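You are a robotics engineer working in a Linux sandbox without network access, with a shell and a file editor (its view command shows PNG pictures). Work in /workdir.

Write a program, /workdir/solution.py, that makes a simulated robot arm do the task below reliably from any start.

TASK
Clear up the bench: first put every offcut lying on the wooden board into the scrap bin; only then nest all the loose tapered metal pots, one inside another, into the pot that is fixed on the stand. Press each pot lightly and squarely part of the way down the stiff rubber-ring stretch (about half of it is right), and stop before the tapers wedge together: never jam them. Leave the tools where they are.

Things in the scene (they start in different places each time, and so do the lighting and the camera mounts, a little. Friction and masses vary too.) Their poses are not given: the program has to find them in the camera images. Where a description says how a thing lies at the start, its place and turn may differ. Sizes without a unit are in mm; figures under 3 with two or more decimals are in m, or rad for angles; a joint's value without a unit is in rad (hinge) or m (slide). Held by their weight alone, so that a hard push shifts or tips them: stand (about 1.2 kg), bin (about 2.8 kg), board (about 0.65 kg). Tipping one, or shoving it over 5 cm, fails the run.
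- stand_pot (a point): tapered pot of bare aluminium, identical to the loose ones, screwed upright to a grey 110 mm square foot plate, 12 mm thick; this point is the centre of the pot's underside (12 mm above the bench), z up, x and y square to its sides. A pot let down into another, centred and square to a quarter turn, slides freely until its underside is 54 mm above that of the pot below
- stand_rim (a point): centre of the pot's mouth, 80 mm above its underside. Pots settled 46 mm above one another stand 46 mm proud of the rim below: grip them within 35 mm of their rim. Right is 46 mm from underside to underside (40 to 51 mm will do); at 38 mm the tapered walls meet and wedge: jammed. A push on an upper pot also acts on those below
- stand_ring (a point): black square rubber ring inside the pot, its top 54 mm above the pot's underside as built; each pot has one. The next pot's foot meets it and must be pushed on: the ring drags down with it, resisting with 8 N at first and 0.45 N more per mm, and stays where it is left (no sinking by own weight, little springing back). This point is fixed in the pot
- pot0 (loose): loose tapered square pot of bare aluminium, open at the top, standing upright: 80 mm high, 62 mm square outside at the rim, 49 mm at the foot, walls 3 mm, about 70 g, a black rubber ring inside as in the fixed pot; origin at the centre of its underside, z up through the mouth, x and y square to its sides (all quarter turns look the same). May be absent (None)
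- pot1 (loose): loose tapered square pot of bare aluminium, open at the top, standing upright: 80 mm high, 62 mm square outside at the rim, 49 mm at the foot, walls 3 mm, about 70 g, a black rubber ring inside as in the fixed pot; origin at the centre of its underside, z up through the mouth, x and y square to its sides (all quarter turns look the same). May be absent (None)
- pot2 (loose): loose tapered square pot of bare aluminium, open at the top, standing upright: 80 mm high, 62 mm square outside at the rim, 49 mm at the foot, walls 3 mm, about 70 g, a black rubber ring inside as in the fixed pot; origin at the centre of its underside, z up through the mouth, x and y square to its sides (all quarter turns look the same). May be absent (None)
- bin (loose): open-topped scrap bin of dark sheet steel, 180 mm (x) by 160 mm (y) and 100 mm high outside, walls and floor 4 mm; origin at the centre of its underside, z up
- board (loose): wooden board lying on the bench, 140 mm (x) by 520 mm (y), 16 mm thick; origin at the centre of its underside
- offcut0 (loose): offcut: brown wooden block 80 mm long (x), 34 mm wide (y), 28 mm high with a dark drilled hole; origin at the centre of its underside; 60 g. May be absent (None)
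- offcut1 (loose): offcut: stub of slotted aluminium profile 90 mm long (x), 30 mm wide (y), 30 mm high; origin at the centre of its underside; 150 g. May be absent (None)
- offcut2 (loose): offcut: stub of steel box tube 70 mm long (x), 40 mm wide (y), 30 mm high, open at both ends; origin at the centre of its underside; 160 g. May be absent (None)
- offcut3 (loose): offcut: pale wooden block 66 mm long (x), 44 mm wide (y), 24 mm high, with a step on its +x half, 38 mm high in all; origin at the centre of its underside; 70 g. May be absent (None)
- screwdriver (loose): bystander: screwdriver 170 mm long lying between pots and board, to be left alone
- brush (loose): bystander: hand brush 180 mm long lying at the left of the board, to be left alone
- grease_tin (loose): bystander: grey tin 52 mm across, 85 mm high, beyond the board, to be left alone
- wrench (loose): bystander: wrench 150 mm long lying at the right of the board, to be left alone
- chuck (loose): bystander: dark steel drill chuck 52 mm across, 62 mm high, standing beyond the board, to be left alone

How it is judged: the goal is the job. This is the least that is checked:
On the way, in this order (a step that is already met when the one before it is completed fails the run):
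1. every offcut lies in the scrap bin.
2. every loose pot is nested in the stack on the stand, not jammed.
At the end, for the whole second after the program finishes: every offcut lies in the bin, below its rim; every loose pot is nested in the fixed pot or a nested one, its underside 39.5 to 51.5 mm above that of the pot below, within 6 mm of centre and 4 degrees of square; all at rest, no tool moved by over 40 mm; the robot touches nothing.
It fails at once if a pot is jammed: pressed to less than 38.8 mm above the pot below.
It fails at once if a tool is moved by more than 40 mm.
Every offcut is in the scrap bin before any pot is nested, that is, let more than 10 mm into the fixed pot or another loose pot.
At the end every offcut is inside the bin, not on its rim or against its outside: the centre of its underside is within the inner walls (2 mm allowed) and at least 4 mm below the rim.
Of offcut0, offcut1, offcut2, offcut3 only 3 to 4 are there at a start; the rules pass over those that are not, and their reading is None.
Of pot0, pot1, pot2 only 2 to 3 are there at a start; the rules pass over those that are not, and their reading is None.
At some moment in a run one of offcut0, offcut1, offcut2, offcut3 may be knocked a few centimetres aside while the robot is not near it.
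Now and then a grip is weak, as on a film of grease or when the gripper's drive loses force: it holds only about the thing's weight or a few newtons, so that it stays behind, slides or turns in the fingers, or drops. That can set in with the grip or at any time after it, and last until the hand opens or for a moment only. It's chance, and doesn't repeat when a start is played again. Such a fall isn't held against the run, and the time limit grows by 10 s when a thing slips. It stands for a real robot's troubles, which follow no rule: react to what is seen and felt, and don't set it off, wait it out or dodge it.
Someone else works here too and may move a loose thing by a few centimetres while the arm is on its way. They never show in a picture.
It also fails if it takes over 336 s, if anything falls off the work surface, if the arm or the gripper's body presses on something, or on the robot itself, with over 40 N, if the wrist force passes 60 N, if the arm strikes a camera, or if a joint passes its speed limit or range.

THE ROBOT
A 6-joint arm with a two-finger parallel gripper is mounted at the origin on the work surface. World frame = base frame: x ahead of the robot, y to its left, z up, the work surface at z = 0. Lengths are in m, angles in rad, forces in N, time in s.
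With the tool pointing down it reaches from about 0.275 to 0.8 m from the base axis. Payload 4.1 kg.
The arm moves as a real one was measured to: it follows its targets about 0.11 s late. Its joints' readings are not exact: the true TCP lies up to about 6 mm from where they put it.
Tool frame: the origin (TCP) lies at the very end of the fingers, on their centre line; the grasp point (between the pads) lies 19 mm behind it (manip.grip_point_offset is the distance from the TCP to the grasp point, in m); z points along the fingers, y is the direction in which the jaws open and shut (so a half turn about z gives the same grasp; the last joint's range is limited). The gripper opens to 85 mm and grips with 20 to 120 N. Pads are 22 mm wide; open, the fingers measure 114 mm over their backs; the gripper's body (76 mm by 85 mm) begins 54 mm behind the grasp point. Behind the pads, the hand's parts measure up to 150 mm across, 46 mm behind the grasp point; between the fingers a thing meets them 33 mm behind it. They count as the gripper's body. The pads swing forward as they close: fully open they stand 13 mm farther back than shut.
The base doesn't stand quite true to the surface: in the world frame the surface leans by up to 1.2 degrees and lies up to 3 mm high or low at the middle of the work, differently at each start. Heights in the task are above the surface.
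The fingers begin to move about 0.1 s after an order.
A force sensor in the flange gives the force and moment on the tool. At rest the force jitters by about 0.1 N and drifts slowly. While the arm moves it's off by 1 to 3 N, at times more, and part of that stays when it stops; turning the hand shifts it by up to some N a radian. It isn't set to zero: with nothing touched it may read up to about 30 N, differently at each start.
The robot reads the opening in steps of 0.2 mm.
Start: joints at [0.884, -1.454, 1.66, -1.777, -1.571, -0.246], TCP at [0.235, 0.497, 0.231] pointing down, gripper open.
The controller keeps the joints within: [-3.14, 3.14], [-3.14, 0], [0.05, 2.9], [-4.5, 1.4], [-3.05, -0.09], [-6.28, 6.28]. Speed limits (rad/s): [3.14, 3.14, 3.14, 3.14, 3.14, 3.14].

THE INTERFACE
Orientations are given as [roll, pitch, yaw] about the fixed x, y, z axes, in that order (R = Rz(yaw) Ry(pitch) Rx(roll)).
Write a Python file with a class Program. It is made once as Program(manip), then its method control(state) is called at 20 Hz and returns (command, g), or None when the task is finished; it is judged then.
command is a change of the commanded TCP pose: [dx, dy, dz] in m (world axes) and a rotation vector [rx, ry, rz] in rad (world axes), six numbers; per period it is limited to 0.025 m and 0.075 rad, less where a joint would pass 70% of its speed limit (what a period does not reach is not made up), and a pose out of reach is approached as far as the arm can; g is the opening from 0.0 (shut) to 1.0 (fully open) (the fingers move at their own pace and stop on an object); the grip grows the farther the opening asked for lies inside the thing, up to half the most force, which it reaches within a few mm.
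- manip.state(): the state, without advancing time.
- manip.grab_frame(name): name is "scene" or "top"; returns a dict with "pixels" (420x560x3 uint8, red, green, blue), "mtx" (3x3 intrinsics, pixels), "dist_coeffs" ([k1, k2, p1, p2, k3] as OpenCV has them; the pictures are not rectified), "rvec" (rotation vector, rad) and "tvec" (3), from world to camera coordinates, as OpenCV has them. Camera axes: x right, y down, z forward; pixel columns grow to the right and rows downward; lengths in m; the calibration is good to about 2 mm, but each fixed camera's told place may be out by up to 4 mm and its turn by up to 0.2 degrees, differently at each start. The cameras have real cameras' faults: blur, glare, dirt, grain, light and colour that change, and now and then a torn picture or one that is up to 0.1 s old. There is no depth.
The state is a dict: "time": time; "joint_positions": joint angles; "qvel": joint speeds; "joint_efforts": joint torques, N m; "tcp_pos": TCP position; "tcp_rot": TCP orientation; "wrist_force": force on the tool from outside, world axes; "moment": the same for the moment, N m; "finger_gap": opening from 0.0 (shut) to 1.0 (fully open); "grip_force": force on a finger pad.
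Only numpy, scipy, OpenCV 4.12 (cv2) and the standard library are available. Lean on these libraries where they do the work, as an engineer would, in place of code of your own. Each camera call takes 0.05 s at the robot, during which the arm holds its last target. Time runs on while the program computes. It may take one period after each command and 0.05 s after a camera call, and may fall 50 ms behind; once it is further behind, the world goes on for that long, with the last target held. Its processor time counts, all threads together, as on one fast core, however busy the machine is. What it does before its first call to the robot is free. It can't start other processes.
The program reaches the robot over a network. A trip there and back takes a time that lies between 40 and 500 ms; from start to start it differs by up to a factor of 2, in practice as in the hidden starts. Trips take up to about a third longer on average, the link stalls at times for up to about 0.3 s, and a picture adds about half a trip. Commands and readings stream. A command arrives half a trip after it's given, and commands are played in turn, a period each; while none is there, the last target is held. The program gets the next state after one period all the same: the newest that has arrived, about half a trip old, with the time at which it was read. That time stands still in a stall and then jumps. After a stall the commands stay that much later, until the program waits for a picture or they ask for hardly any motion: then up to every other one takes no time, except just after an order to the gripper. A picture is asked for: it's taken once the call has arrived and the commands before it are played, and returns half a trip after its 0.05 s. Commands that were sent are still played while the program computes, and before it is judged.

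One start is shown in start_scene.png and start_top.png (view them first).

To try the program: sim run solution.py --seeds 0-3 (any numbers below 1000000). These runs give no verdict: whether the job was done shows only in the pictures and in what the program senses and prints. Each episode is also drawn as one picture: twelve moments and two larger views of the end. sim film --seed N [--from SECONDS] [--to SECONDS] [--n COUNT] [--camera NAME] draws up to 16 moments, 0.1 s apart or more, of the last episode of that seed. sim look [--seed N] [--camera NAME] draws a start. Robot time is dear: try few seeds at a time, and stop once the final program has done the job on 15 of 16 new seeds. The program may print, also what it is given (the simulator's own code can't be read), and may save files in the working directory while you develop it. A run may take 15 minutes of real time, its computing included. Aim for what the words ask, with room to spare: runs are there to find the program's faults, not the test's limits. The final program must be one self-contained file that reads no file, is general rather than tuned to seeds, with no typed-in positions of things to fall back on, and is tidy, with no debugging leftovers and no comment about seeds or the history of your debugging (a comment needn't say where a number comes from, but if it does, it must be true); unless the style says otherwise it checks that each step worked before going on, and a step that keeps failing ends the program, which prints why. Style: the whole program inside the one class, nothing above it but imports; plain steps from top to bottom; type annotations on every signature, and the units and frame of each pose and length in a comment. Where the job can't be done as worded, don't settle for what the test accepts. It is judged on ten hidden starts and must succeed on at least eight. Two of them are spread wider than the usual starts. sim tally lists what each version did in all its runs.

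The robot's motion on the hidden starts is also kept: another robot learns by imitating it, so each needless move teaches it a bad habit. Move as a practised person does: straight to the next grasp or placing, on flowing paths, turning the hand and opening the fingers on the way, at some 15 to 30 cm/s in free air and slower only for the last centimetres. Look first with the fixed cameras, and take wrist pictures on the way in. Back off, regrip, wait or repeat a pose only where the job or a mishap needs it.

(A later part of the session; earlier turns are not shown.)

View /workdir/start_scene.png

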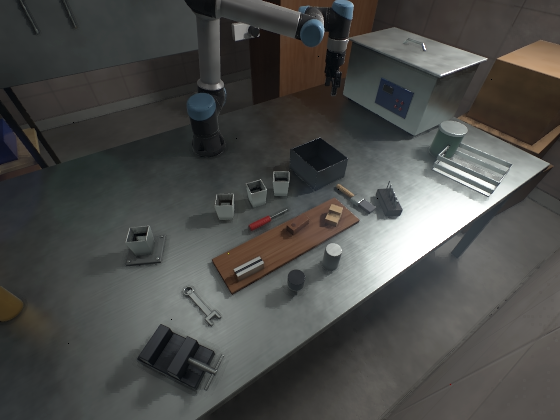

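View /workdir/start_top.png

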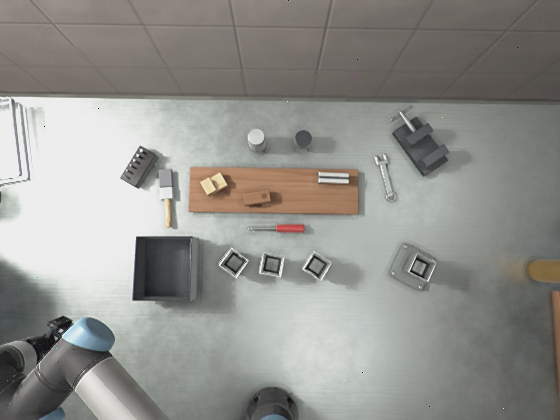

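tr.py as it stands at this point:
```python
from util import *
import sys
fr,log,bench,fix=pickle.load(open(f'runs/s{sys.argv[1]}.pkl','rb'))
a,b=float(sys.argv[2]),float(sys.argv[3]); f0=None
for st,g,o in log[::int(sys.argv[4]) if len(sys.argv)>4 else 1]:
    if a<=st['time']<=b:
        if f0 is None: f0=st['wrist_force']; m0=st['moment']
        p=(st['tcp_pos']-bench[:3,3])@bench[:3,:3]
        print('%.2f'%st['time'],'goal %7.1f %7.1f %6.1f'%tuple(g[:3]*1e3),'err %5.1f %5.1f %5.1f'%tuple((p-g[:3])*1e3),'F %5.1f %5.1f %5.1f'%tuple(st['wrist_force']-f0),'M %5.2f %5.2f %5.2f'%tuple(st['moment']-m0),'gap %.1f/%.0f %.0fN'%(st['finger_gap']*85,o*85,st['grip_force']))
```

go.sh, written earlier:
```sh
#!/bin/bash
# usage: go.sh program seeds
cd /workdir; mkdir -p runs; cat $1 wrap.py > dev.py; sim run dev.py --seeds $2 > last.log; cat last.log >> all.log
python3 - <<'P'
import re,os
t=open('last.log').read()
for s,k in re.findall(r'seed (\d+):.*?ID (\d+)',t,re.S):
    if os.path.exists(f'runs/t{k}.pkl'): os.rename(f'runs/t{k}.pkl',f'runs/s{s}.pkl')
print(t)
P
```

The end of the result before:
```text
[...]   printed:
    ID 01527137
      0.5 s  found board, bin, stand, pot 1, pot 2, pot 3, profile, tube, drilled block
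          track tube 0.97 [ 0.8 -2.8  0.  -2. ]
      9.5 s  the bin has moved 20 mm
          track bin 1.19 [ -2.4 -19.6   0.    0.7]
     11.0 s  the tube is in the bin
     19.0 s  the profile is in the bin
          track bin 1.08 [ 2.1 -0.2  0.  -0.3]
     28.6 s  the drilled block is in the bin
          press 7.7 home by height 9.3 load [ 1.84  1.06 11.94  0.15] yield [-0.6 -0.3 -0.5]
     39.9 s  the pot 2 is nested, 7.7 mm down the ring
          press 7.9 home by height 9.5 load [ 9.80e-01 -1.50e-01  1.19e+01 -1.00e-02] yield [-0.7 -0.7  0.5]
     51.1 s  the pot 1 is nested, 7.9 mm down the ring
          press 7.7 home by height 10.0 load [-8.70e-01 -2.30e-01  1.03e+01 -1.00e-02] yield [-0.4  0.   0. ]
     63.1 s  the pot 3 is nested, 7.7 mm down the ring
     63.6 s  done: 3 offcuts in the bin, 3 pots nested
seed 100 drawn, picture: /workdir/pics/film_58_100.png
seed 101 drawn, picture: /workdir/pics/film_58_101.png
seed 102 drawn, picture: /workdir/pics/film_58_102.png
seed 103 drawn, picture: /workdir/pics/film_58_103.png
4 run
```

```bash
cd /workdir && export OMP_NUM_THREADS=1 OPENBLAS_NUM_THREADS=1; python3 ver.py 100 101 102 103 >/dev/null; cp pics/z.png pics/v.png; python3 pl.py 100 101 102 103
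```

View /workdir/pics/v.png

View /workdir/pics/z.png

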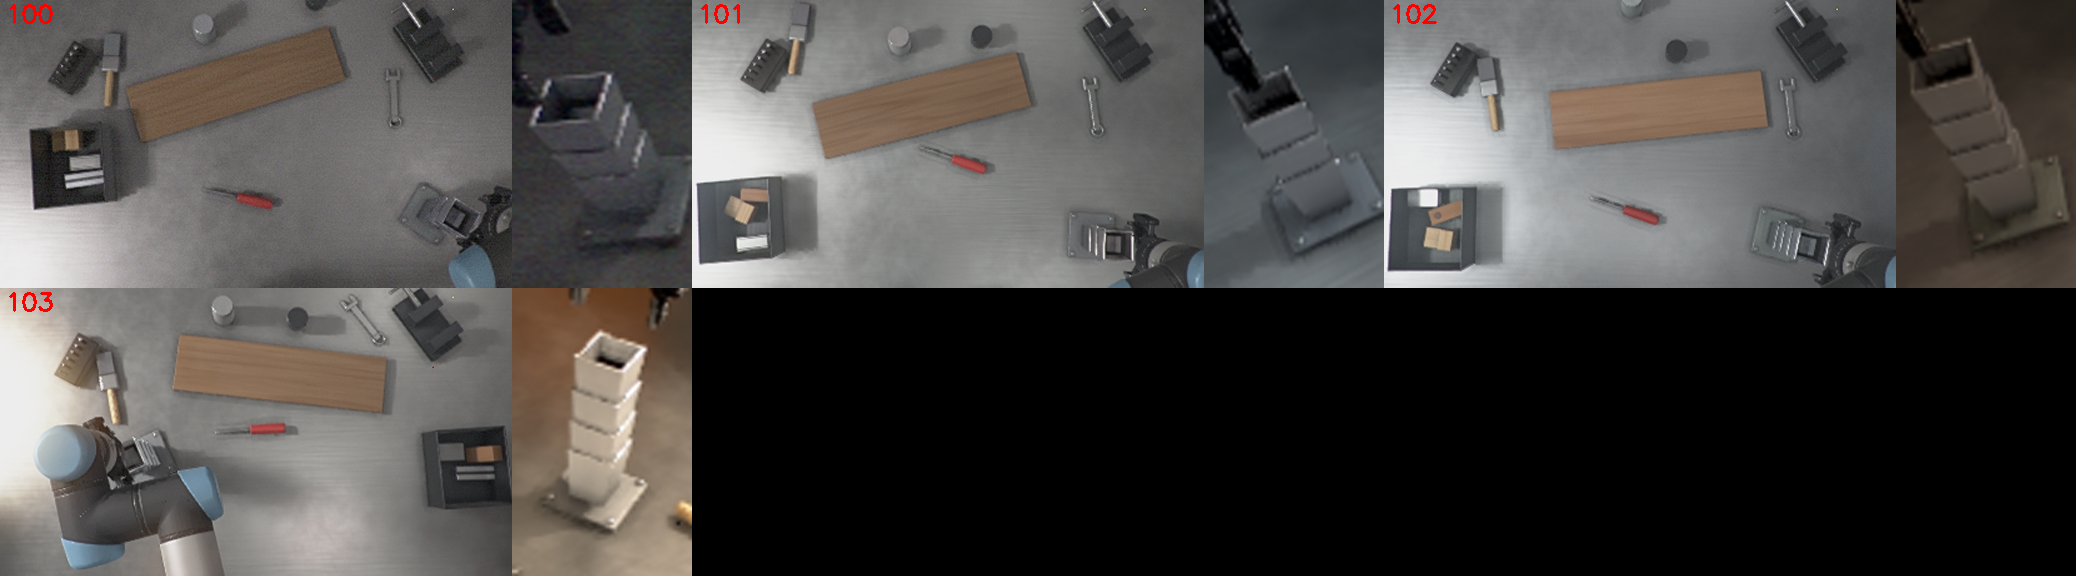

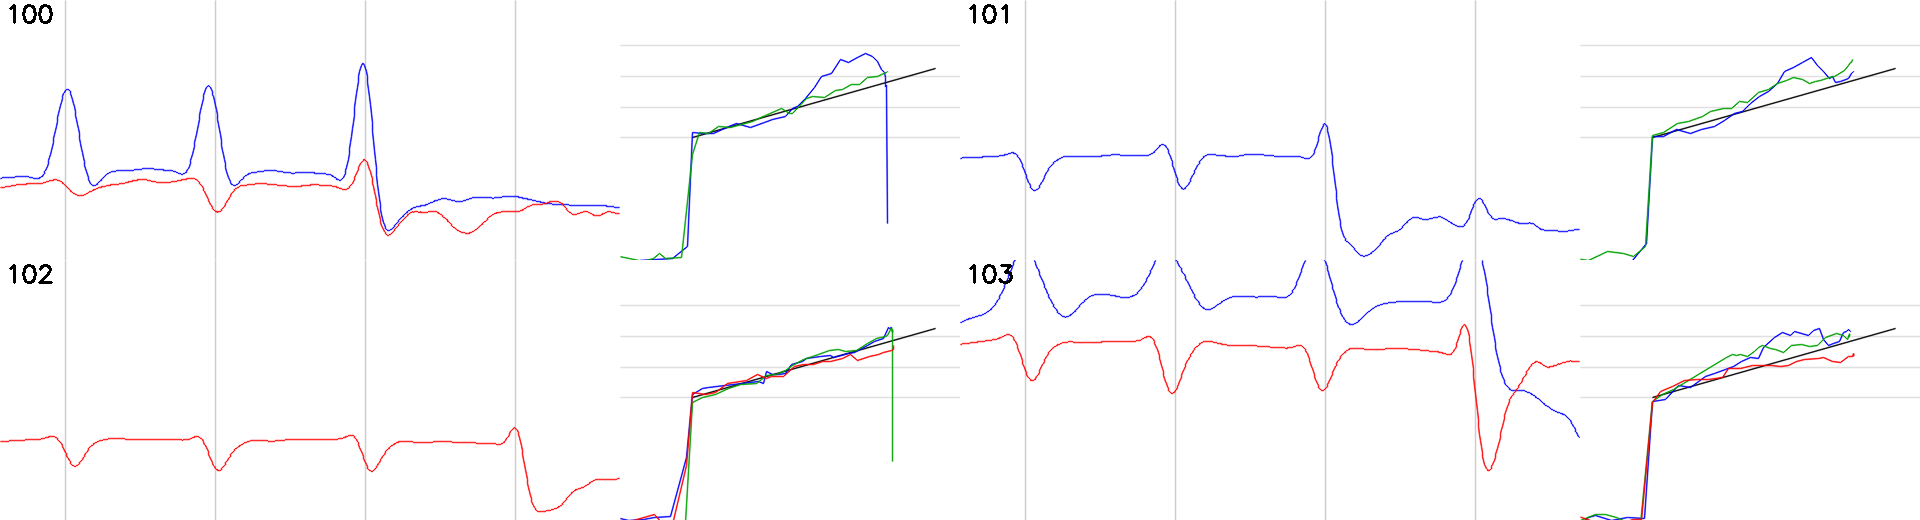

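```bash
cd /workdir && export OMP_NUM_THREADS=1 OPENBLAS_NUM_THREADS=1; ./go.sh solution.py 104-109 | grep -v "KF\|track"; python3 ver.py 104 105 106 107 108 109 >/dev/null; cp pics/z.png pics/v.png; python3 pl.py 104 105 106 107 108 109
```

View /workdir/pics/v.png

View /workdir/pics/z.png

```text
seed 104: ran (86.42 s, 1.63 s of it while the program computed)
  peaks (forces smoothed over 0.04 s; joint_speed as a share of its limit): {'wrist_N': 30.95, 'joint_speed': 0.48}; upsets: ['offcut0 knocked at 35.3 s']
  printed:
    ID 01220341
      0.4 s  found board, bin, stand, pot 1, pot 2, pot 3, tube, profile, drilled block, stepped block
      9.9 s  the profile is in the bin
     17.4 s  the stepped block is in the bin
     25.4 s  the tube is in the bin
     34.1 s  the drilled block is in the bin
          press 0.0 caught by height -9.5 load [ 0.11 -0.31 -0.38 -0.  ] yield [-0.2 -0.  -0.1]
     43.6 s  the pot 3 caught above the ring
     43.6 s  putting the pot 3 back
          press 5.9 home by height 11.0 load [-0.19 -0.75 14.97 -0.13] yield [ 0.8 -0.7 -0.3]
     61.4 s  the pot 3 is nested, 5.9 mm down the ring
          press 7.7 home by height 10.4 load [ 1.05 -0.75 12.69 -0.02] yield [-0.2  0.   0.5]
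     72.1 s  the pot 2 is nested, 7.7 mm down the ring
          press 7.7 home by height 10.4 load [-0.19 -1.39 13.14  0.11] yield [-0.3 -0.1  0.5]
     84.0 s  the pot 1 is nested, 7.7 mm down the ring
     84.6 s  done: 4 offcuts in the bin, 3 pots nested
seed 105: ran (68.62 s, 1.65 s of it while the program computed)
  peaks (forces smoothed over 0.04 s; joint_speed as a share of its limit): {'wrist_N': 12.33, 'joint_speed': 0.4}; upsets: ['bin was moved 29 mm at 7.4 s', 'offcut1 knocked at 29.2 s']
  printed:
    ID 02614538
      0.4 s  found board, bin, stand, pot 1, pot 2, pot 3, tube, profile, stepped block, drilled block
      8.1 s  the bin has moved 29 mm
      9.6 s  the tube is in the bin
     17.6 s  the profile is in the bin
     25.6 s  the drilled block is in the bin
     34.9 s  the stepped block is in the bin
          press 7.8 home by height 7.6 load [ 1.81  1.17 11.47  0.  ] yield [-0.7  0.3  0. ]
     45.5 s  the pot 2 is nested, 7.8 mm down the ring
          press 7.9 home by height 7.7 load [ 0.09  1.15 11.75 -0.05] yield [-0.7  0.2  0. ]
     55.1 s  the pot 3 is nested, 7.9 mm down the ring
          press 7.9 home by height 7.4 load [-1.700e-01  5.500e-01  1.132e+01 -1.000e-02] yield [-0.6  0.   0. ]
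     66.1 s  the pot 1 is nested, 7.9 mm down the ring
     66.7 s  done: 4 offcuts in the bin, 3 pots nested
seed 106: ran (67.93 s, 1.53 s of it while the program computed)
  peaks (forces smoothed over 0.04 s; joint_speed as a share of its limit): {'wrist_N': 12.96, 'joint_speed': 0.49}; upsets: ['offcut1 knocked at 45.1 s']
  printed:
    ID 00624361
      0.3 s  found board, bin, stand, pot 1, pot 2, pot 3, tube, profile, stepped block, drilled block
     10.0 s  the drilled block is in the bin
     16.7 s  the profile is in the bin
     24.0 s  the stepped block is in the bin
     32.4 s  the tube is in the bin
          press 7.6 home by height 5.1 load [-1.64 -1.58 12.29 -0.02] yield [-0.6 -0.4 -0.1]
     42.9 s  the pot 2 is nested, 7.6 mm down the ring
          press 7.7 home by height 9.9 load [-0.14  1.16 12.16 -0.05] yield [-0.4  0.3  0. ]
     53.3 s  the pot 1 is nested, 7.7 mm down the ring
          press 7.7 home by height 9.3 load [-0.96  0.03 12.34  0.08] yield [-0.3  0.   0.2]
     65.6 s  the pot 3 is nested, 7.7 mm down the ring
     66.2 s  done: 4 offcuts in the bin, 3 pots nested
seed 107: ran (51.55 s, 1.73 s of it while the program computed)
  peaks (forces smoothed over 0.04 s; joint_speed as a share of its limit): {'wrist_N': 12.08, 'joint_speed': 0.36}
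  printed:
    ID 00828194
      0.3 s  found board, bin, stand, pot 1, pot 2, tube, stepped block, profile
      9.2 s  the profile is in the bin
     17.7 s  the stepped block is in the bin
     27.3 s  the tube is in the bin
          press 7.7 home by height 8.3 load [-0.35 -0.22 11.48 -0.08] yield [-0.2 -0.   0.8]
     38.0 s  the pot 2 is nested, 7.7 mm down the ring
          press 7.7 home by height 8.1 load [-1.62  0.68 12.11 -0.  ] yield [-0.2  0.  -0.4]
     49.2 s  the pot 1 is nested, 7.7 mm down the ring
     49.8 s  done: 3 offcuts in the bin, 2 pots nested
seed 108: ran (54.63 s, 1.6 s of it while the program computed)
  peaks (forces smoothed over 0.04 s; joint_speed as a share of its limit): {'wrist_N': 14.92, 'joint_speed': 0.28}; upsets: ['bin was moved 27 mm at 1.7 s']
  printed:
    ID 05991092
      0.3 s  found board, bin, stand, pot 1, pot 2, tube, profile, drilled block
      5.9 s  the grip was lost
     11.1 s  the bin has moved 26 mm
     12.5 s  the tube is in the bin
     20.4 s  the drilled block is in the bin
     30.0 s  the profile is in the bin
          press 7.8 home by height 6.9 load [-0.98  1.06 15.13 -0.11] yield [-2.2  0.5 -0.5]
     40.5 s  the pot 1 is nested, 7.8 mm down the ring
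          press 7.8 home by height 9.0 load [ 0.27  1.   12.49  0.07] yield [-0.5  0.2  0.2]
     52.3 s  the pot 2 is nested, 7.8 mm down the ring
     52.9 s  done: 3 offcuts in the bin, 2 pots nested
seed 109: ran (56.7 s, 2.6 s of it while the program computed)
  peaks (forces smoothed over 0.04 s; joint_speed as a share of its limit): {'wrist_N': 15.29, 'joint_speed': 0.48}
  printed:
    ID 03241327
      2.5 s  found board, bin, stand, pot 1, pot 2, tube, profile, stepped block
     11.6 s  the stepped block is in the bin
     18.6 s  the tube is in the bin
     26.4 s  the profile is in the bin
     34.3 s  the foot touched the rim: shifting it
          press 5.9 home by height 5.6 load [ 0.38  0.47 -0.01 -0.05] yield [-0.5 -1.8 -0.7]
     38.1 s  the pot 2 is nested, 5.9 mm down the ring
     43.5 s  the grip was lost
          press 7.7 home by height 8.7 load [ 0.06 -1.29 11.34  0.03] yield [ 0.  -0.1  0.2]
     54.3 s  the pot 1 is nested, 7.7 mm down the ring
     54.9 s  done: 3 offcuts in the bin, 2 pots nested
seed 104 drawn, picture: /workdir/pics/film_64_104.png
seed 105 drawn, picture: /workdir/pics/film_64_105.png
seed 106 drawn, picture: /workdir/pics/film_64_106.png
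seed 107 drawn, picture: /workdir/pics/film_64_107.png
seed 108 drawn, picture: /workdir/pics/film_64_108.png
seed 109 drawn, picture: /workdir/pics/film_64_109.png
6 run

108 loss at 5.9 [ 0  0  0 17 60 60 60 61 61 20 17 16 14 11  7  0]
```

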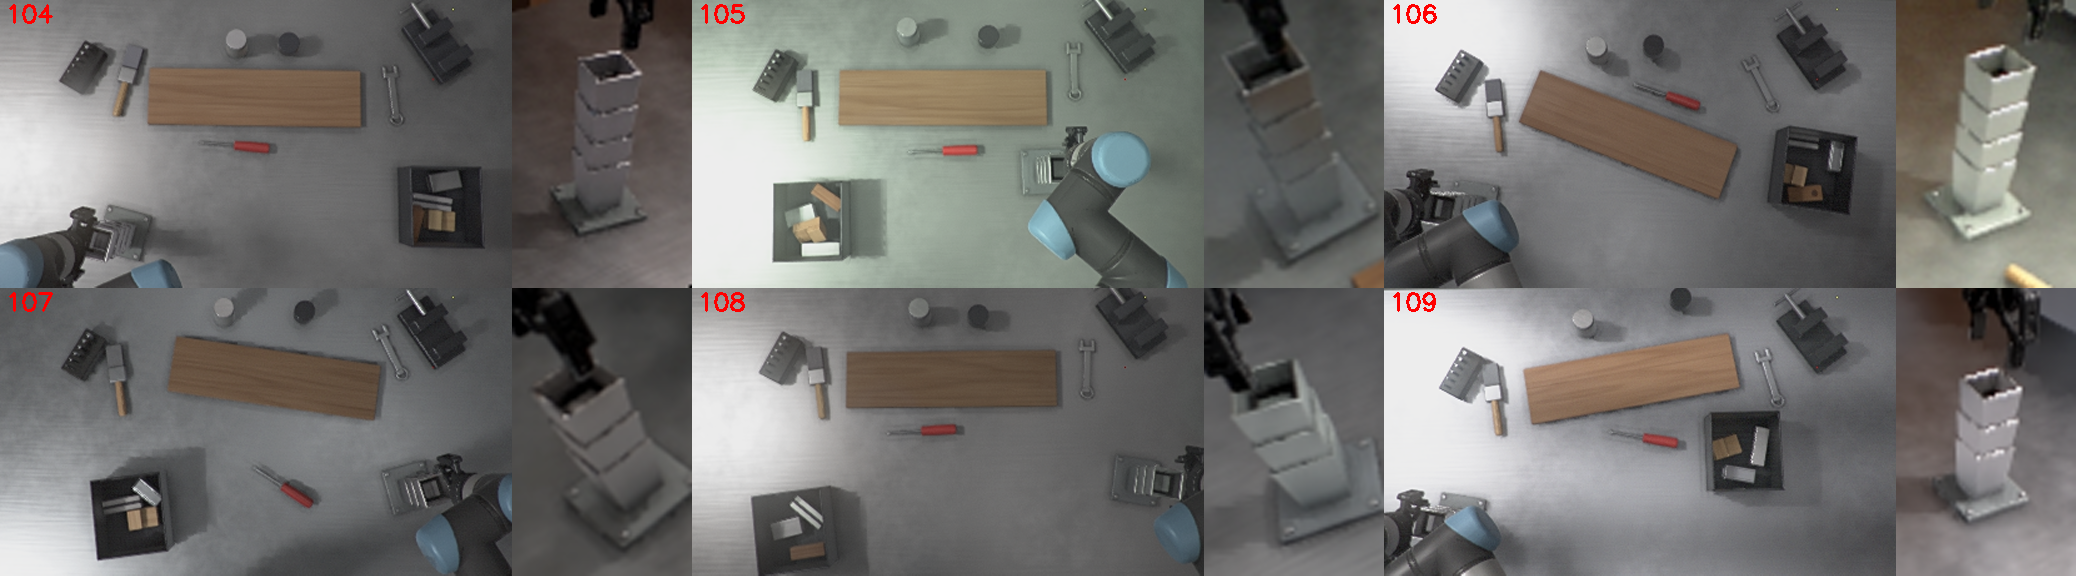

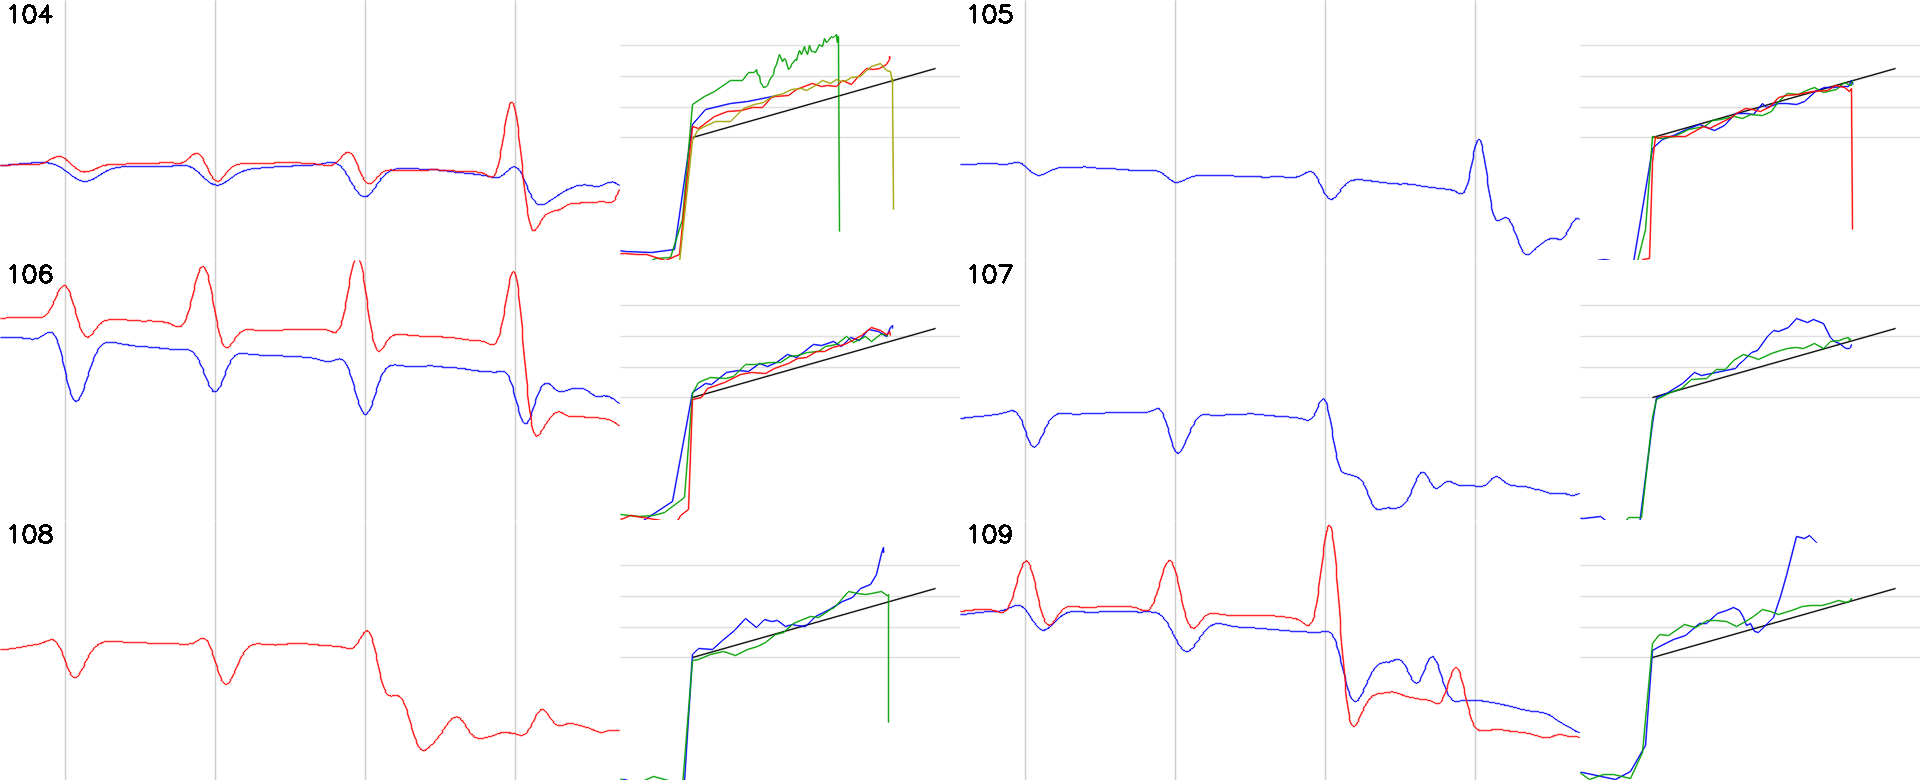

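```bash
cd /workdir && export OMP_NUM_THREADS=1; sed -n '/seed 104/,/seed 105/p' last.log | grep "KF\|press\|track\|caught"; python3 tr.py 104 39.5 52 4
```

```text
          KF prior [ 0.  0. -2.] seen [ 0.9 -2.4 -2. ] sd [786.  651.9 656.1] -> [ 0.1 -1.2 -2.5] sd [1.9 1.5 1.3]
          press 0.0 caught by height -9.5 load [ 0.11 -0.31 -0.38 -0.  ] yield [-0.2 -0.  -0.1]
     43.6 s  the pot 3 caught above the ring
          KF prior [ 0.2 -0.9 -2.2] seen [ 0.6 -2.8 -2.2] sd [786.4 652.4 656.1] -> [-0.3 -1.5 -3.1] sd [2.  1.6 1.9]
          press 5.9 home by height 11.0 load [-0.19 -0.75 14.97 -0.13] yield [ 0.8 -0.7 -0.3]
          KF prior [-0.3 -1.5 -3.1] seen [-1.1 -0.8  2. ] sd [1. 1. 1.] -> [-0.2 -1.5  0. ] sd [0.8 0.7 0.8]
          track stand 0.45 [0. 0. 0. 0.]
          KF prior [ 0.  -1.  -0.2] seen [ 1.6 -4.7 -0.2] sd [785.2 650.6 608. ] -> [-0.5 -2.2 -1.5] sd [1.2 1.1 1.2]
          press 7.7 home by height 10.4 load [ 1.05 -0.75 12.69 -0.02] yield [-0.2  0.   0.5]
          KF prior [-0.5 -2.2 -1.5] seen [-0.3 -2.2  1.3] sd [1. 1. 1.] -> [-0.1 -2.4  0.1] sd [0.7 0.7 0.7]
          track stand 0.39 [0. 0. 0. 0.]
          KF prior [-0.2 -1.6 -0. ] seen [ 3.3 -5.4 -0. ] sd [783.4 650.5 561.7] -> [ 0.  -2.3 -1.5] sd [1.1 1.  1.1]
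          press 7.7 home by height 10.4 load [-0.19 -1.39 13.14  0.11] yield [-0.3 -0.1  0.5]
          KF prior [ 0.  -2.3 -1.5] seen [ 0.3 -2.2  1.1] sd [1. 1. 1.] -> [ 0.4 -2.4 -0.2] sd [0.7 0.7 0.7]
39.53 goal   341.1   257.6  167.0 err  34.6 -76.7  -1.1 F   0.0   0.0   0.0 M  0.00  0.00  0.00 gap 60.0/4 65N
39.75 goal   325.3   293.1  164.6 err  26.1 -57.6   2.3 F  -0.3   1.9   0.0 M  0.01  0.01 -0.01 gap 60.0/4 65N
39.95 goal   322.2   300.0  161.0 err   9.2 -20.2   5.0 F  -0.7   2.3  -0.5 M  0.15  0.05 -0.02 gap 60.0/4 65N
40.14 goal   322.2   300.0  160.3 err   0.7  -1.7   1.9 F  -1.0   1.2   0.4 M  0.11  0.02 -0.02 gap 60.0/4 65N
40.49 goal   322.2   301.1  148.2 err   0.0  -1.2  12.7 F  -1.1   0.3   0.1 M  0.00 -0.02 -0.02 gap 60.0/4 65N
40.83 goal   322.2   301.2  147.5 err   0.1  -1.0  11.6 F  -0.1   0.3   0.9 M  0.00 -0.02 -0.02 gap 60.0/4 65N
41.04 goal   322.2   301.2  146.8 err  -0.1  -0.2   1.8 F  -1.1   0.5  -0.4 M  0.02 -0.02 -0.02 gap 60.0/4 65N
41.23 goal   322.2   301.2  144.7 err  -0.0  -0.0   2.7 F  -0.3   0.3  -0.2 M  0.01 -0.02 -0.02 gap 60.0/4 65N
41.44 goal   322.2   301.2  142.5 err  -0.0  -0.0   2.7 F  -0.9   0.3   0.4 M  0.01 -0.02 -0.04 gap 60.0/4 65N
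41.62 goal   322.2   301.2  140.9 err  -0.0  -0.0   2.7 F  -1.2   0.0   0.7 M  0.01 -0.02 -0.03 gap 60.9/4 21N
41.84 goal   322.2   301.2  138.9 err  -0.0  -0.0   2.7 F  -0.7   0.3  -0.1 M  0.02 -0.01 -0.02 gap 59.9/4 65N
42.03 goal   322.2   301.2  137.0 err  -0.0  -0.0   2.7 F  -0.8   0.5  -0.3 M  0.01 -0.01 -0.00 gap 59.9/4 65N
42.23 goal   322.2   301.2  135.8 err  -0.0  -0.0   2.0 F  -0.8   0.5  -0.2 M  0.01 -0.01 -0.02 gap 59.9/4 65N
42.42 goal   322.2   301.2  131.5 err  -0.0  -0.0   5.4 F  -0.9   0.4  -0.2 M  0.02 -0.01 -0.02 gap 59.9/4 65N
42.64 goal   322.2   301.2  128.0 err  -0.0   0.0   6.5 F  -0.7   0.3   0.6 M  0.03  0.00 -0.00 gap 59.9/4 65N
42.83 goal   322.1   301.2  123.8 err  -0.1  -0.0   6.5 F  -1.7   0.7   0.4 M  0.10  0.33 -0.05 gap 59.9/4 65N
43.03 goal   321.8   301.2  120.1 err   0.2   0.0   6.5 F  -2.4   1.1   0.8 M  0.02  0.57 -0.06 gap 59.9/4 65N
43.24 goal   322.0   301.2  125.6 err   0.0   0.0  -3.0 F  -2.9  -1.1   8.8 M -0.42  0.88 -0.04 gap 59.9/4 65N
43.43 goal   322.0   301.2  125.6 err   0.1   0.1  -6.5 F  -2.6  -2.0  10.7 M -0.47  0.61 -0.10 gap 59.9/4 66N
43.63 goal   322.0   301.2  126.6 err   0.1   0.0  -1.6 F  -0.8   0.1  -0.5 M  0.02 -0.01 -0.02 gap 59.9/4 65N
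43.84 goal   322.0   301.2  148.9 err  -0.1  -0.1 -23.2 F  -1.0   0.5  -0.6 M  0.02 -0.01 -0.02 gap 59.9/4 65N
44.04 goal   322.0   301.2  178.3 err  -0.2  -0.1 -40.6 F  -1.2   0.4  -1.3 M  0.02 -0.01 -0.01 gap 59.9/4 65N
44.24 goal   323.5   297.7  181.5 err  -1.3   3.5 -12.7 F  -0.2  -0.2  -0.4 M  0.03 -0.02 -0.02 gap 59.9/4 65N
44.44 goal   335.6   270.5  177.7 err -13.1  29.8   3.6 F  -0.9   1.2  -0.1 M  0.10  0.03 -0.03 gap 59.9/4 65N
44.64 goal   356.9   222.6  171.3 err -26.9  60.8   8.2 F  -2.2   0.7   0.8 M  0.13  0.05 -0.02 gap 59.9/4 65N
44.83 goal   378.8   173.2  166.2 err -32.0  72.8   8.1 F  -1.1   1.3  -0.6 M  0.04 -0.01 -0.02 gap 59.9/4 65N
45.03 goal   398.5   128.9  160.4 err -29.9  68.1   8.1 F  -1.0   1.2   0.3 M  0.04 -0.01 -0.03 gap 59.9/4 65N
45.23 goal   408.7   105.9  131.7 err -18.7  42.9  32.4 F  -0.2  -0.0   1.2 M -0.08 -0.04 -0.00 gap 59.9/4 65N
45.44 goal   410.0   103.0   95.5 err  -4.6  11.3  51.1 F  -1.6   0.0   1.4 M -0.10 -0.05  0.01 gap 59.9/4 65N
45.64 goal   410.0   103.0   87.0 err  -0.2   0.6  22.1 F  -1.3  -0.4  -0.2 M -0.04 -0.01  0.01 gap 59.9/4 65N
45.83 goal   410.0   103.0   86.4 err  -0.2   0.0   2.7 F  -0.9  -0.2  -0.6 M -0.01  0.00 -0.00 gap 59.9/4 65N
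46.04 goal   410.0   103.0   84.2 err  -0.0   0.0   2.7 F  -0.8   0.2   0.3 M -0.00 -0.00  0.01 gap 59.9/4 65N
46.23 goal   410.0   103.0   82.3 err  -0.0   0.0   2.7 F  -0.8  -0.4  -0.1 M -0.01 -0.01  0.00 gap 59.9/4 65N
46.43 goal   410.0   103.0   80.6 err  -0.0  -0.0   2.7 F  -0.8  -0.1   0.1 M  0.00  0.02  0.00 gap 59.9/4 65N
46.63 goal   410.0   103.0   78.7 err  -0.0  -0.0   2.7 F  -1.0  -0.1   0.2 M -0.01 -0.01 -0.02 gap 59.9/4 65N
46.84 goal   410.0   103.0   76.7 err  -0.0   0.0   2.7 F  -0.7   0.3  -0.0 M  0.01 -0.00  0.01 gap 59.9/4 65N
47.03 goal   410.0   103.0   75.0 err  -0.0   0.0   2.7 F  -0.7   0.1   0.3 M -0.00  0.01  0.00 gap 59.9/4 65N
47.23 goal   410.0   103.0   73.2 err  -0.0   0.0   2.7 F  -1.1   0.3   0.1 M -0.00  0.02  0.00 gap 59.9/4 65N
47.44 goal   410.0   103.0   71.3 err  -0.0  -0.0   2.7 F  -1.1  -0.1  -0.0 M  0.01  0.01 -0.01 gap 59.9/4 65N
47.62 goal   410.0   103.0   69.6 err  -0.0   0.0   2.7 F  -1.0  -0.1  -0.2 M -0.00  0.01 -0.00 gap 59.9/4 65N
47.84 goal   410.0   103.0   67.5 err  -0.0  -0.0   2.7 F  -0.4   0.5   0.2 M -0.01  0.00 -0.00 gap 59.9/4 65N
48.04 goal   410.0   103.0   65.6 err  -0.0   0.0   2.7 F  -0.8   0.3   0.2 M -0.01  0.00  0.01 gap 59.9/4 65N
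48.24 goal   410.0   103.0   63.8 err  -0.0  -0.0   2.7 F  -1.4   0.1   0.1 M -0.02 -0.00 -0.01 gap 59.9/4 65N
48.43 goal   410.0   103.0   62.0 err  -0.0   0.0   2.7 F  -1.0   0.5   0.1 M  0.00  0.01  0.01 gap 59.9/4 65N
48.63 goal   410.0   103.0   60.1 err  -0.0   0.0   2.7 F  -0.5  -0.1  -0.2 M -0.00  0.02  0.00 gap 59.9/4 65N
48.83 goal   410.0   103.0   58.3 err  -0.0  -0.0   2.7 F  -0.9   0.0   0.1 M -0.00  0.01 -0.02 gap 59.9/4 65N
49.03 goal   410.0   103.0   56.4 err  -0.0  -0.0   2.7 F  -0.6   0.1  -0.5 M  0.00  0.00  0.01 gap 59.9/4 65N
49.24 goal   410.0   103.0   54.4 err  -0.0   0.0   2.7 F  -0.6   0.3   0.4 M -0.00 -0.01  0.02 gap 59.9/4 65N
49.44 goal   410.0   103.0   52.6 err  -0.0   0.0   2.7 F  -1.0   0.0   0.6 M -0.02  0.01 -0.00 gap 59.9/4 65N
49.64 goal   410.0   102.9   55.1 err   1.0  -0.0  -0.5 F  -5.2  -0.3  32.9 M  0.38  1.91  0.04 gap 59.9/4 67N
49.83 goal   410.0   102.9   55.1 err   0.3  -0.0   0.1 F  -0.5   0.3   1.5 M  0.06 -0.05 -0.00 gap 59.9/4 65N
50.03 goal   410.0   102.9   55.1 err   0.1  -0.0   0.1 F  -0.3   0.1   1.3 M  0.04 -0.06 -0.01 gap 59.9/7 65N
50.23 goal   410.0   102.9   58.9 err   0.0  -0.0  -3.7 F  -0.5   0.2   0.6 M  0.00  0.02  0.00 gap 73.8/7 0N
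50.42 goal   410.0   103.0   88.5 err  -0.0  -0.0 -33.0 F  -1.0   0.5   0.3 M -0.00 -0.00 -0.00 gap 79.8/7 0N
50.64 goal   410.0   103.0  111.1 err  -0.1  -0.0 -37.8 F  -0.8  -0.1  -0.1 M -0.00  0.01  0.00 gap 79.8/7 0N
51.06 goal   410.0   103.0  103.2 err   0.1  -0.0   8.7 F  -1.1  -0.2   0.6 M  0.01 -0.01 -0.01 gap 85.0/7 0N
51.28 goal   410.0   103.0   77.5 err   0.2   0.0  30.4 F  -1.0   0.2   1.3 M  0.01  0.01 -0.02 gap 85.0/7 0N
51.48 goal   410.0   103.0   65.5 err   0.1   0.0  19.7 F  -0.9   0.3   0.7 M -0.01  0.00 -0.02 gap 85.0/7 0N
51.68 goal   410.0   103.0   53.7 err  -0.0   0.0  16.2 F  -0.7  -0.2   0.9 M  0.01  0.01 -0.01 gap 85.0/7 0N
51.87 goal   410.0   103.0   47.0 err   0.0  -0.0  12.5 F  -0.8  -0.2   1.6 M  0.01 -0.01 -0.01 gap 85.0/7 0N
```

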